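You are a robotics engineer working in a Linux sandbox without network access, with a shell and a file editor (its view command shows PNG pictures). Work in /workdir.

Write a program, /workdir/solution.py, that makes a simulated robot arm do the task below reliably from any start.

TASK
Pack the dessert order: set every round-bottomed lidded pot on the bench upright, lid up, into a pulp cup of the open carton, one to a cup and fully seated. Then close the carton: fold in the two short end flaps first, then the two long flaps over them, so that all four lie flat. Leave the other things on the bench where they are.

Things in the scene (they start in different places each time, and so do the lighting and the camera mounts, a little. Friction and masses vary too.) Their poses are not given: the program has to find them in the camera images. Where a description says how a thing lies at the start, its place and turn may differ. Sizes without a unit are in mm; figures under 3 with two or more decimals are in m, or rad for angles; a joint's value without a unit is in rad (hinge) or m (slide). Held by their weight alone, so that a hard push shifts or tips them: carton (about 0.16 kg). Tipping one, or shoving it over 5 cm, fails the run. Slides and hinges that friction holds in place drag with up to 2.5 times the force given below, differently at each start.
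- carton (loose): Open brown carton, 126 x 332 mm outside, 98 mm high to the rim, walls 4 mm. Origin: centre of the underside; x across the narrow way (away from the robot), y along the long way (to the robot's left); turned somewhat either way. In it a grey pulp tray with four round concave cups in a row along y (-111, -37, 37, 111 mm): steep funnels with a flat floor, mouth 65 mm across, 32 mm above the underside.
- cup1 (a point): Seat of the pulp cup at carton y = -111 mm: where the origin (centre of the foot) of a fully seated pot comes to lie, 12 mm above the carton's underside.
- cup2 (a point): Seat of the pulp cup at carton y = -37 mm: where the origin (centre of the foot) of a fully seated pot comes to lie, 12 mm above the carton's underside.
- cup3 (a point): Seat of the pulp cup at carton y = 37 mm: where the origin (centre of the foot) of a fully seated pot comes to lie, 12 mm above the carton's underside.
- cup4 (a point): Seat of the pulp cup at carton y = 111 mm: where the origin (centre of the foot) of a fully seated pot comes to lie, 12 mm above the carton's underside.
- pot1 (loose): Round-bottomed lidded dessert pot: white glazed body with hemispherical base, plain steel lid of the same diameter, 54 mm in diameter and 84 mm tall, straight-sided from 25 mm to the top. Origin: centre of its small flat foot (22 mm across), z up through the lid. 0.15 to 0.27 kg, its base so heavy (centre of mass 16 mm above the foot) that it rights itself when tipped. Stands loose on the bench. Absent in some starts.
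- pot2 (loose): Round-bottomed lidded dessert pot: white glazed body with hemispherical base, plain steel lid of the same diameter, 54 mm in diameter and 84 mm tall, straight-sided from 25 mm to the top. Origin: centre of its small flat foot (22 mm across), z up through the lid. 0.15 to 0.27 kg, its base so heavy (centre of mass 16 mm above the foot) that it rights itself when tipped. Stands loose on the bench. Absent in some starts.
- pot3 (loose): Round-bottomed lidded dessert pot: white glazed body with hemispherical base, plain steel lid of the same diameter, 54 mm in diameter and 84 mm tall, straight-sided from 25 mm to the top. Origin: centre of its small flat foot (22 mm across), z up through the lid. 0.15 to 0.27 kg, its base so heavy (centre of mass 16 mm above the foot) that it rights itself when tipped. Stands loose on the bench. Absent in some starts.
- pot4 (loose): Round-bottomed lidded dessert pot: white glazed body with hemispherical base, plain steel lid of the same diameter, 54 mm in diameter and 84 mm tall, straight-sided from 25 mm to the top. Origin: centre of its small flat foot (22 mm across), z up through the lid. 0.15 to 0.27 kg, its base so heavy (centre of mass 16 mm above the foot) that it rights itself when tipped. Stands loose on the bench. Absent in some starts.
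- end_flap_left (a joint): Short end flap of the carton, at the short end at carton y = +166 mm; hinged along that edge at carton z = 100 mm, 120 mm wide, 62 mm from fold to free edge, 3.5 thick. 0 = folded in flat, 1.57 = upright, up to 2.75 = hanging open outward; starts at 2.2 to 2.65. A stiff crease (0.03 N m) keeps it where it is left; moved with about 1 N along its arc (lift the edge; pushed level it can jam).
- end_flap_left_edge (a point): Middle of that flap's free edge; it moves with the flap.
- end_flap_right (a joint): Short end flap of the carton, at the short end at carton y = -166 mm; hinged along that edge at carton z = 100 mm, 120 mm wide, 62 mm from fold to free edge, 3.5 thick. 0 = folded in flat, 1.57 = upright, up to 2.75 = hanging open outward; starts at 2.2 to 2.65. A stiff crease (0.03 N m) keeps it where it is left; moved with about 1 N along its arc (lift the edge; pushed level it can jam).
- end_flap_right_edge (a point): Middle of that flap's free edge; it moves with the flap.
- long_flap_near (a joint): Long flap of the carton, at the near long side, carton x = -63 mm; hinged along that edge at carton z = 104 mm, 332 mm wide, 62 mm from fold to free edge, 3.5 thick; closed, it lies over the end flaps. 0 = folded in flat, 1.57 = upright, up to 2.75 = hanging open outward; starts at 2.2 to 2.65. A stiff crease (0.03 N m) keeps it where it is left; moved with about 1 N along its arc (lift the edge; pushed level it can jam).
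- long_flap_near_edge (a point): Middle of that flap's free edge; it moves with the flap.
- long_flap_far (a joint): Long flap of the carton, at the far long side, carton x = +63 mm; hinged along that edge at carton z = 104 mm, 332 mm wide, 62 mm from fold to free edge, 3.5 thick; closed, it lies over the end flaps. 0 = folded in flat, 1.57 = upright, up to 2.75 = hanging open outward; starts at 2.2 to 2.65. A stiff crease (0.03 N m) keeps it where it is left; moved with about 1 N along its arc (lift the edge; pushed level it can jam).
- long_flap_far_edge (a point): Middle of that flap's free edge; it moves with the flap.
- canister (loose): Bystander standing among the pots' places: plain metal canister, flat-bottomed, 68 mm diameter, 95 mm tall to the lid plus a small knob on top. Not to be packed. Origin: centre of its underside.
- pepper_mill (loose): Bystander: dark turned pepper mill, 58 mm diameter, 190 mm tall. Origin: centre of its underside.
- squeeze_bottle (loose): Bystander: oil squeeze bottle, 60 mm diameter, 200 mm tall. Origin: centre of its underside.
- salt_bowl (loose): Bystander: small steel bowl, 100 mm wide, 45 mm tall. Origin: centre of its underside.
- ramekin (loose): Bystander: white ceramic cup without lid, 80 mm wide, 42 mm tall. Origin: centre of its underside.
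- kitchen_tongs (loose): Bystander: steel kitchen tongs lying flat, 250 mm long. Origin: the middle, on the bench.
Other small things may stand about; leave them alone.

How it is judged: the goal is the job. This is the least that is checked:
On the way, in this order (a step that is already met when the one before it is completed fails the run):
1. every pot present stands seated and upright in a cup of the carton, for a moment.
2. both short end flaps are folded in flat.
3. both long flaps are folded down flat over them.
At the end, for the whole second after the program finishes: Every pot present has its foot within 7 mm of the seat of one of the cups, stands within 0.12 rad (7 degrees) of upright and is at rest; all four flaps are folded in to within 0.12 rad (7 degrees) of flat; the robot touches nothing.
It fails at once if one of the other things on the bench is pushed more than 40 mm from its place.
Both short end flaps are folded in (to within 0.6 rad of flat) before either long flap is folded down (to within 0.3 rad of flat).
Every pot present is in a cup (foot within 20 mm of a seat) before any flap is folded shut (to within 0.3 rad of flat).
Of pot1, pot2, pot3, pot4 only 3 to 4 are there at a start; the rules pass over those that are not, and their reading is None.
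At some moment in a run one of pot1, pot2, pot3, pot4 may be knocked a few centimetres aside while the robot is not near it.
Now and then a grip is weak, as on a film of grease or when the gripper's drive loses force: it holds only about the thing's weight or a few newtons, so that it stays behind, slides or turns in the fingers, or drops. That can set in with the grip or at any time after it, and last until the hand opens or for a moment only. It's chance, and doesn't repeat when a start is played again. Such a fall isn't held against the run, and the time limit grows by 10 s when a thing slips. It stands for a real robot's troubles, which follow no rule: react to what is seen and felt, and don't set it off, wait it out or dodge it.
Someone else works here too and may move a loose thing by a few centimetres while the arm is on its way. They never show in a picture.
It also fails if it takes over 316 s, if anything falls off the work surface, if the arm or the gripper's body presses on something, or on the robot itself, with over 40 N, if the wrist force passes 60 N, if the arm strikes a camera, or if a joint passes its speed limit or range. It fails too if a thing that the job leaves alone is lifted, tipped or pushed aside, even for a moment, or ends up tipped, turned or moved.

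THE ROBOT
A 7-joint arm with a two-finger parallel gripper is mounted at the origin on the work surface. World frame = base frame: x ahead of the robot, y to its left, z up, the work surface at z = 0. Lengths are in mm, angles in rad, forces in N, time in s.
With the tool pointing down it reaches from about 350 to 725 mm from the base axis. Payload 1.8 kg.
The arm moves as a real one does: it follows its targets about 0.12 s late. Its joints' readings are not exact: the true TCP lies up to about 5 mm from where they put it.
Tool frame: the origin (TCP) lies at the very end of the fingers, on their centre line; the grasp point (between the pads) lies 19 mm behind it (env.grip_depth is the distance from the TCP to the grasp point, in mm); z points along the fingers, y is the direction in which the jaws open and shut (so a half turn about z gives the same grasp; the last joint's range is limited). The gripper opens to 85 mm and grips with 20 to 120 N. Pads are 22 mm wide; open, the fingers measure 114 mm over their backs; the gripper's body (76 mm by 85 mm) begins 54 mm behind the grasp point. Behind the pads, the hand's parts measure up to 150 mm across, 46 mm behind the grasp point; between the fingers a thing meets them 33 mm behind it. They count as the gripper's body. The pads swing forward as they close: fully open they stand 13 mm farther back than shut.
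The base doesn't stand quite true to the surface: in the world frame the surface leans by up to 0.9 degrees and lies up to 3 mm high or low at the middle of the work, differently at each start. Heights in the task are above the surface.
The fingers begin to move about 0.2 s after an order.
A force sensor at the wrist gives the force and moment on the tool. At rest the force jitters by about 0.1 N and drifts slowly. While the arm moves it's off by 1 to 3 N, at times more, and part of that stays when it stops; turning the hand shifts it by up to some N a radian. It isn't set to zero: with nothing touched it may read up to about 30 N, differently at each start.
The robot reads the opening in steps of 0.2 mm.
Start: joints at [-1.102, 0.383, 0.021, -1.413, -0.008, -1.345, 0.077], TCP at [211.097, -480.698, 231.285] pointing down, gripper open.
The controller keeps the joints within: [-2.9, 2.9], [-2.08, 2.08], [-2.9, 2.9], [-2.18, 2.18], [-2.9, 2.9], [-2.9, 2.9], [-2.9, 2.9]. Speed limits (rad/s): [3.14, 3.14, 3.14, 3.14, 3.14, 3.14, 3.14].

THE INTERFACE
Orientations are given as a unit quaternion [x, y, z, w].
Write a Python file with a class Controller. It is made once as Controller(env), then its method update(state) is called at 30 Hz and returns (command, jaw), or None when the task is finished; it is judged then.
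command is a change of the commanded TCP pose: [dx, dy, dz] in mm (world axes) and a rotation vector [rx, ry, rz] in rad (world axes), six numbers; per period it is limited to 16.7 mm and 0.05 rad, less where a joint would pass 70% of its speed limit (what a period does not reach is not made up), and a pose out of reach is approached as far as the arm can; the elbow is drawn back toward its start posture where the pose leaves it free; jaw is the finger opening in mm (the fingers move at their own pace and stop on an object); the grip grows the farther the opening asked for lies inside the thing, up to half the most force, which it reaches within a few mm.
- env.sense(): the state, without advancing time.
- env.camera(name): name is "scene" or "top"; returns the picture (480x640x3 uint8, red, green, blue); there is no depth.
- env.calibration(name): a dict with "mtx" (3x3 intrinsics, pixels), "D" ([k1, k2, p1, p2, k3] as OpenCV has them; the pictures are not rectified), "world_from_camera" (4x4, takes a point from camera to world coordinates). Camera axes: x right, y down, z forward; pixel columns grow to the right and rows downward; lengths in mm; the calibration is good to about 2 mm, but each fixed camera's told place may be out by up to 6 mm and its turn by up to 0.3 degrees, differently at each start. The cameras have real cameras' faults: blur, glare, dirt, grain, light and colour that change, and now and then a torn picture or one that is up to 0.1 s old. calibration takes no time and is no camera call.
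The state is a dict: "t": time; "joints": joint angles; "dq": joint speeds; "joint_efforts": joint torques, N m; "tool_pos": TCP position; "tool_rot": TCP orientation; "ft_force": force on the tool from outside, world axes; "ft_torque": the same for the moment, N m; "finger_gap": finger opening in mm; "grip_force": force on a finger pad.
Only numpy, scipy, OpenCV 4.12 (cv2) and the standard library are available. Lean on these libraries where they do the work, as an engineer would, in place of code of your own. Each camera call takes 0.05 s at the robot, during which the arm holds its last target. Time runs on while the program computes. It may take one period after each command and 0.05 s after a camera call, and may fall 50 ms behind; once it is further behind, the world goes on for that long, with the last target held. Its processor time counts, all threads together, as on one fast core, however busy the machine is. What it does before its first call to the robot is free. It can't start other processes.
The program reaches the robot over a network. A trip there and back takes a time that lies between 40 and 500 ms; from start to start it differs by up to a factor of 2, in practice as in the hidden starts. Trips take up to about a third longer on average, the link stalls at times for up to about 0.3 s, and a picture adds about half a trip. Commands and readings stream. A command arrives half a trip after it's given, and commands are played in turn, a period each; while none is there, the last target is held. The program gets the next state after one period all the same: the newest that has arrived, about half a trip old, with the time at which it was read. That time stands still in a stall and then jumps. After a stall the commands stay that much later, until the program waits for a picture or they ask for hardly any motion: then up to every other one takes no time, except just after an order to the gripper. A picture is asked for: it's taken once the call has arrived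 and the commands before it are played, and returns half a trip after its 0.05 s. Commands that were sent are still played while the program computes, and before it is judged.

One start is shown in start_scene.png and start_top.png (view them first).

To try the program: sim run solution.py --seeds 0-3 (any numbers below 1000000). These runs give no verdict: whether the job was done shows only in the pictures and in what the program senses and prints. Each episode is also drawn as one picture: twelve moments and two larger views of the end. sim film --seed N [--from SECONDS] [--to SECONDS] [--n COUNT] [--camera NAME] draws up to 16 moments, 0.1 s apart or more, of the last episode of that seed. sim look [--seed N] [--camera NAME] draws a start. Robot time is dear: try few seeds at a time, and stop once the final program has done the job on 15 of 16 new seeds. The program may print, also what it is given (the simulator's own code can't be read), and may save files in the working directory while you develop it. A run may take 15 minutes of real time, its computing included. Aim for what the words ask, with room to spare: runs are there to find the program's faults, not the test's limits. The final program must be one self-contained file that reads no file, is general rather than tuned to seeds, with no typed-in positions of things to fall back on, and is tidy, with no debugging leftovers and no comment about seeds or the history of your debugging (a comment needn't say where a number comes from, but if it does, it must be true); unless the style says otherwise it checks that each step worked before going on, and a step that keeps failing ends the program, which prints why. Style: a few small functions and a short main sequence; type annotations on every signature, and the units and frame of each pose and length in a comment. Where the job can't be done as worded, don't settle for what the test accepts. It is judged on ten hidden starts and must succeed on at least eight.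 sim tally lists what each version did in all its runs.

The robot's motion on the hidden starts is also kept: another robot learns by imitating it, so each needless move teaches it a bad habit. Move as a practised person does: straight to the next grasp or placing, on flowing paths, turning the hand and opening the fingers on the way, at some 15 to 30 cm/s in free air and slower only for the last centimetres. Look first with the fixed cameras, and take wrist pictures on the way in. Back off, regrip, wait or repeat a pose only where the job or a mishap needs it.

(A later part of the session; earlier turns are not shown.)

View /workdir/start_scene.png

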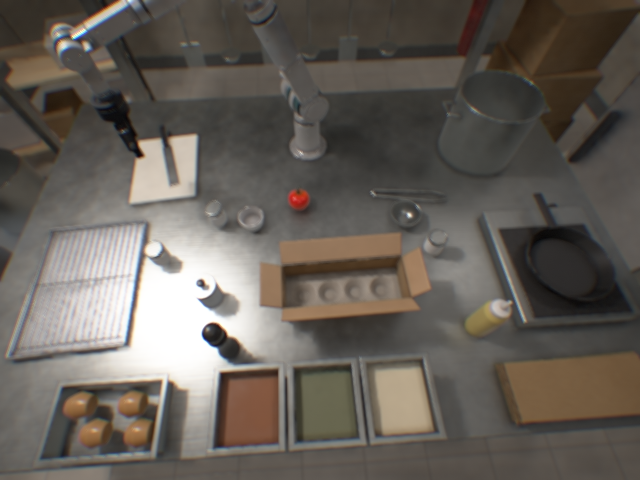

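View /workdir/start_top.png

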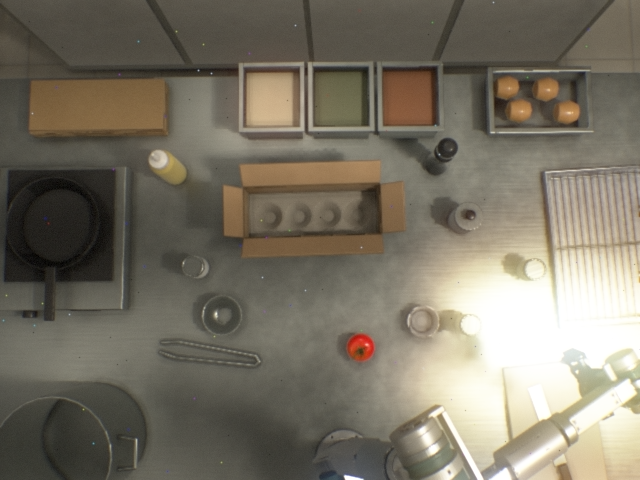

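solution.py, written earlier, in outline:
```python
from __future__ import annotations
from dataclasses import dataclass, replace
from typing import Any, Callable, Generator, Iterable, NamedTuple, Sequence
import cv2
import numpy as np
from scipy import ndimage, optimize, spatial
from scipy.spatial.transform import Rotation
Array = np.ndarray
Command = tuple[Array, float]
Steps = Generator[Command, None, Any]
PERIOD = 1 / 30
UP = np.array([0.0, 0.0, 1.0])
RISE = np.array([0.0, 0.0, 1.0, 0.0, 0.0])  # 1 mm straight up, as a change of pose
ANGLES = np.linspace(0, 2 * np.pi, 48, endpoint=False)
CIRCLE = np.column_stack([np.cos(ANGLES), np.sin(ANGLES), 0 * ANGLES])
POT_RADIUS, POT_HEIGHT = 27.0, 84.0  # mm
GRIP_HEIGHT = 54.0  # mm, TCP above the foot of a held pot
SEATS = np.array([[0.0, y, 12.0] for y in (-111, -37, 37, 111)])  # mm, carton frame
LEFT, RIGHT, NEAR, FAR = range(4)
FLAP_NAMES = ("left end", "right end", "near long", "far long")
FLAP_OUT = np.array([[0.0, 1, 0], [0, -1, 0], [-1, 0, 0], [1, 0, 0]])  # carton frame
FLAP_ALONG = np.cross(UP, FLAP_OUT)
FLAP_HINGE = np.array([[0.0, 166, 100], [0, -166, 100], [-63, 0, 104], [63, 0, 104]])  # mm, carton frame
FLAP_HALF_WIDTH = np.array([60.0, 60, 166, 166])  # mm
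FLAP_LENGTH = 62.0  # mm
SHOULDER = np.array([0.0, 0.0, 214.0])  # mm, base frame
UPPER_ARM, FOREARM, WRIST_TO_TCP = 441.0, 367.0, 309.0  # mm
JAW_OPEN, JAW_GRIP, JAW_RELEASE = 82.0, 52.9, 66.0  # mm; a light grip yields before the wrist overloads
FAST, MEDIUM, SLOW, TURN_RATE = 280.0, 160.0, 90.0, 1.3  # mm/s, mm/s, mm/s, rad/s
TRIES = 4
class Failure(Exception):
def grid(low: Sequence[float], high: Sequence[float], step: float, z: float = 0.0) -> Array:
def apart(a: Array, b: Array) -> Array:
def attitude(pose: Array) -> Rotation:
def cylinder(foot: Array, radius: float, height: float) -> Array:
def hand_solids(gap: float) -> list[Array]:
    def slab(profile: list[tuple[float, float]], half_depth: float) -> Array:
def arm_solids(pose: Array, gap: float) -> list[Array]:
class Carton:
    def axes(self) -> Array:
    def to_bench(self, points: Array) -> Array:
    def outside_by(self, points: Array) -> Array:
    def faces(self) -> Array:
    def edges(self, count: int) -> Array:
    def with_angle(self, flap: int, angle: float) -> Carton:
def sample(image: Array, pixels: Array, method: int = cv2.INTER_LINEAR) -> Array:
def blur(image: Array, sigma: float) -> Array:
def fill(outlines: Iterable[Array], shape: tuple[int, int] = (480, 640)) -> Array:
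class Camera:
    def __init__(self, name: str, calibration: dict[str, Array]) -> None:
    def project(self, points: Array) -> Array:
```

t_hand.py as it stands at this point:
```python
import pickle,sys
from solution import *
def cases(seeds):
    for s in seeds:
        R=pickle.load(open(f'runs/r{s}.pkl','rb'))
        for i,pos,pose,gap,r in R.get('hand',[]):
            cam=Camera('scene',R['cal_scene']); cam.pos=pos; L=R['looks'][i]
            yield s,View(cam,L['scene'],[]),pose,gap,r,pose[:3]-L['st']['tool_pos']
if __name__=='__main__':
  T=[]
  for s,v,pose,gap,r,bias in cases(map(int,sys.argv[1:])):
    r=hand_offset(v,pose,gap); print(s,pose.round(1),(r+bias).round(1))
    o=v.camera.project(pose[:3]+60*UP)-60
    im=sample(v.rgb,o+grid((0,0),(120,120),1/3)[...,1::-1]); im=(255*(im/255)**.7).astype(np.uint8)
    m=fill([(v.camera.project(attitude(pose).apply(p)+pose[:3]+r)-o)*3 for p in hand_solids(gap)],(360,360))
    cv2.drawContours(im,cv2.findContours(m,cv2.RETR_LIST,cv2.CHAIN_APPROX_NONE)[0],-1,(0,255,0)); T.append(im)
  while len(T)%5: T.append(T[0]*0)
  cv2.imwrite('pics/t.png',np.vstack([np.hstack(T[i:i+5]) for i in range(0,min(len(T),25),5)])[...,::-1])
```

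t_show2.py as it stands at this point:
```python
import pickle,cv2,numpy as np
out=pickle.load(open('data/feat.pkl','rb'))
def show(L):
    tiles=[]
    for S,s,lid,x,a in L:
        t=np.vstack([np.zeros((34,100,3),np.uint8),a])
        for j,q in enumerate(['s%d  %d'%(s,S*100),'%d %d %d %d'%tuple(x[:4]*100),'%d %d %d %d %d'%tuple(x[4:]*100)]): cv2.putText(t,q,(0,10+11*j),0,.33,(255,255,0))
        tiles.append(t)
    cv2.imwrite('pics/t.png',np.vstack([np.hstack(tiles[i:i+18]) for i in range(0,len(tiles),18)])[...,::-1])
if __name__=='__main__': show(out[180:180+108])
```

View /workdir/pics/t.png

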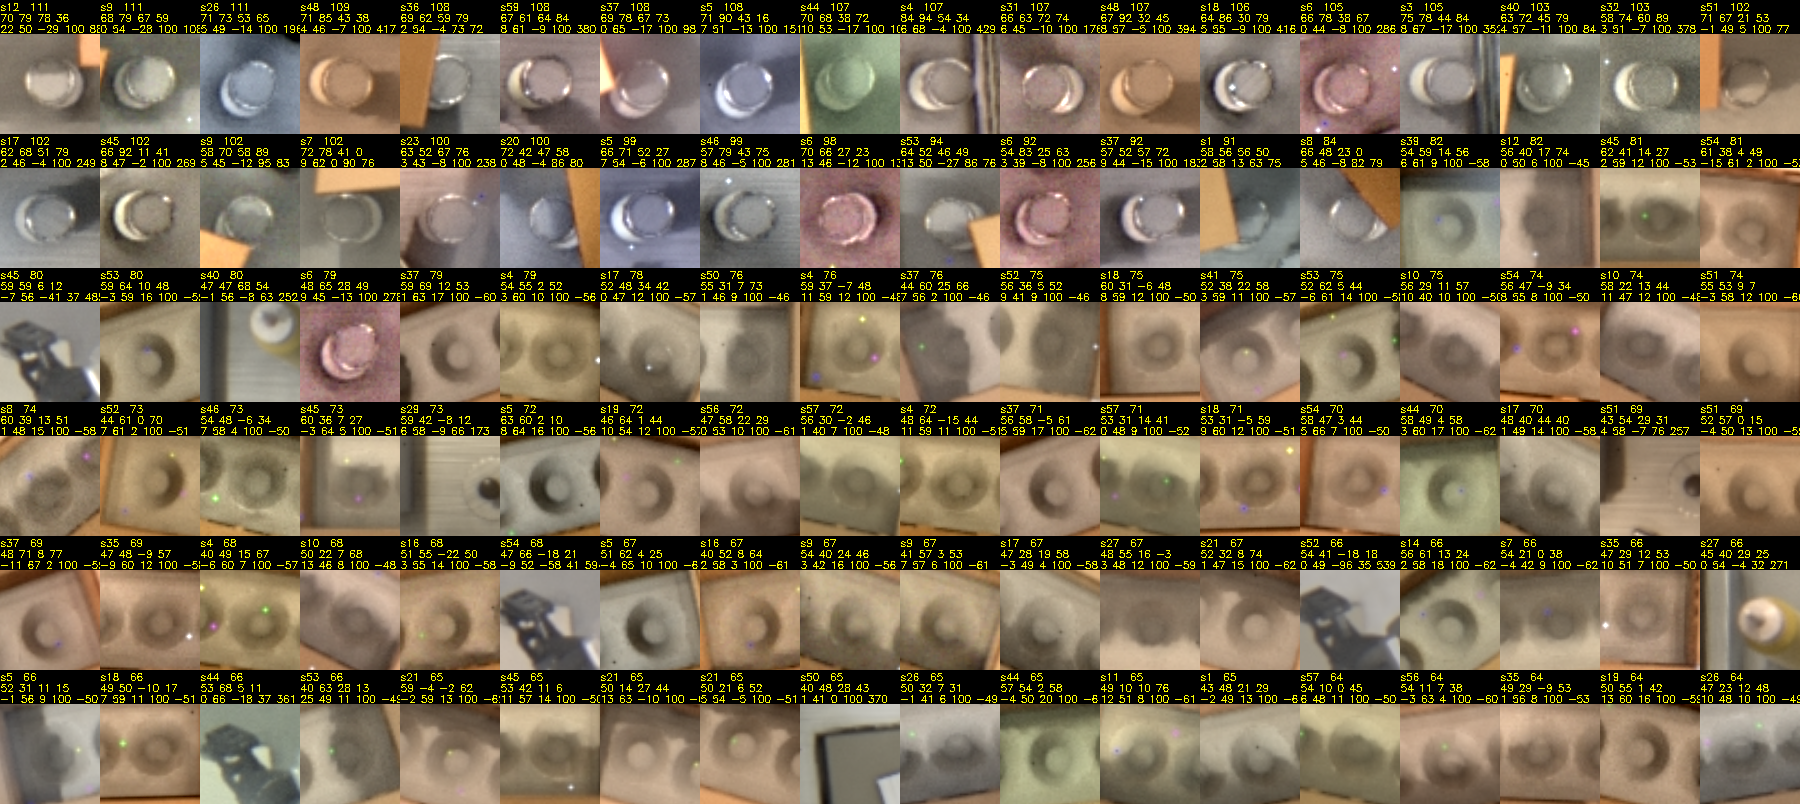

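```bash
cd /workdir; cat > t_cups.py <<'E'
import pickle,sys
from solution import *
def get(s,t):
    R=pickle.load(open(f'runs/r{s}.pkl','rb')); i=min(range(len(R['looks'])),key=lambda i:abs(R['looks'][i]['t']-t)+99*('top' not in R['looks'][i])); L=R['looks'][i]
    cams=[Camera(c,R['cal_'+c]) for c in('top','scene')]; cams[1].pos=L['scene_pos']
    arm=arm_solids(L['pose'],L['st']['finger_gap'])
    views=[View(c,L[c.name],arm) for c in cams if c.name in L]
    return views,fit_carton(views,Carton(*L['carton']),(8,4,2.5))[0],[Thing(*b) for b in L['by']],L
if __name__=='__main__':
  T=[]
  for a in sys.argv[1:]:
    s,t=a.split(':'); views,c,by,L=get(s,float(t)); r=[]
    for v in (views+views)[:2]:
        g=grid((-80,-185),(80,185),.42,96); im=sample(v.rgb,v.camera.project(c.to_bench(g)),cv2.INTER_CUBIC)
        im=np.clip((im-im.mean())/im.std()*50+128,0,255).astype(np.uint8)
        for y in SEATS[:,1]:
            for u in CIRCLE[::2]: cv2.circle(im,(int((y+u[1]*28+185)/.42),int((u[0]*28+80)/.42)),1,(255,0,0),-1)
        r.append(im[::-1,::-1])
    r=np.hstack(r); cv2.putText(r,a,(5,25),0,1,(0,255,0),2); T.append(r)
  cv2.imwrite('pics/t.png',np.vstack(T)[...,::-1])
E
python3 t_cups.py 1:14.5 1:45.3 3:29.3 3:33.7 4:41.7
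```

View /workdir/pics/t.png

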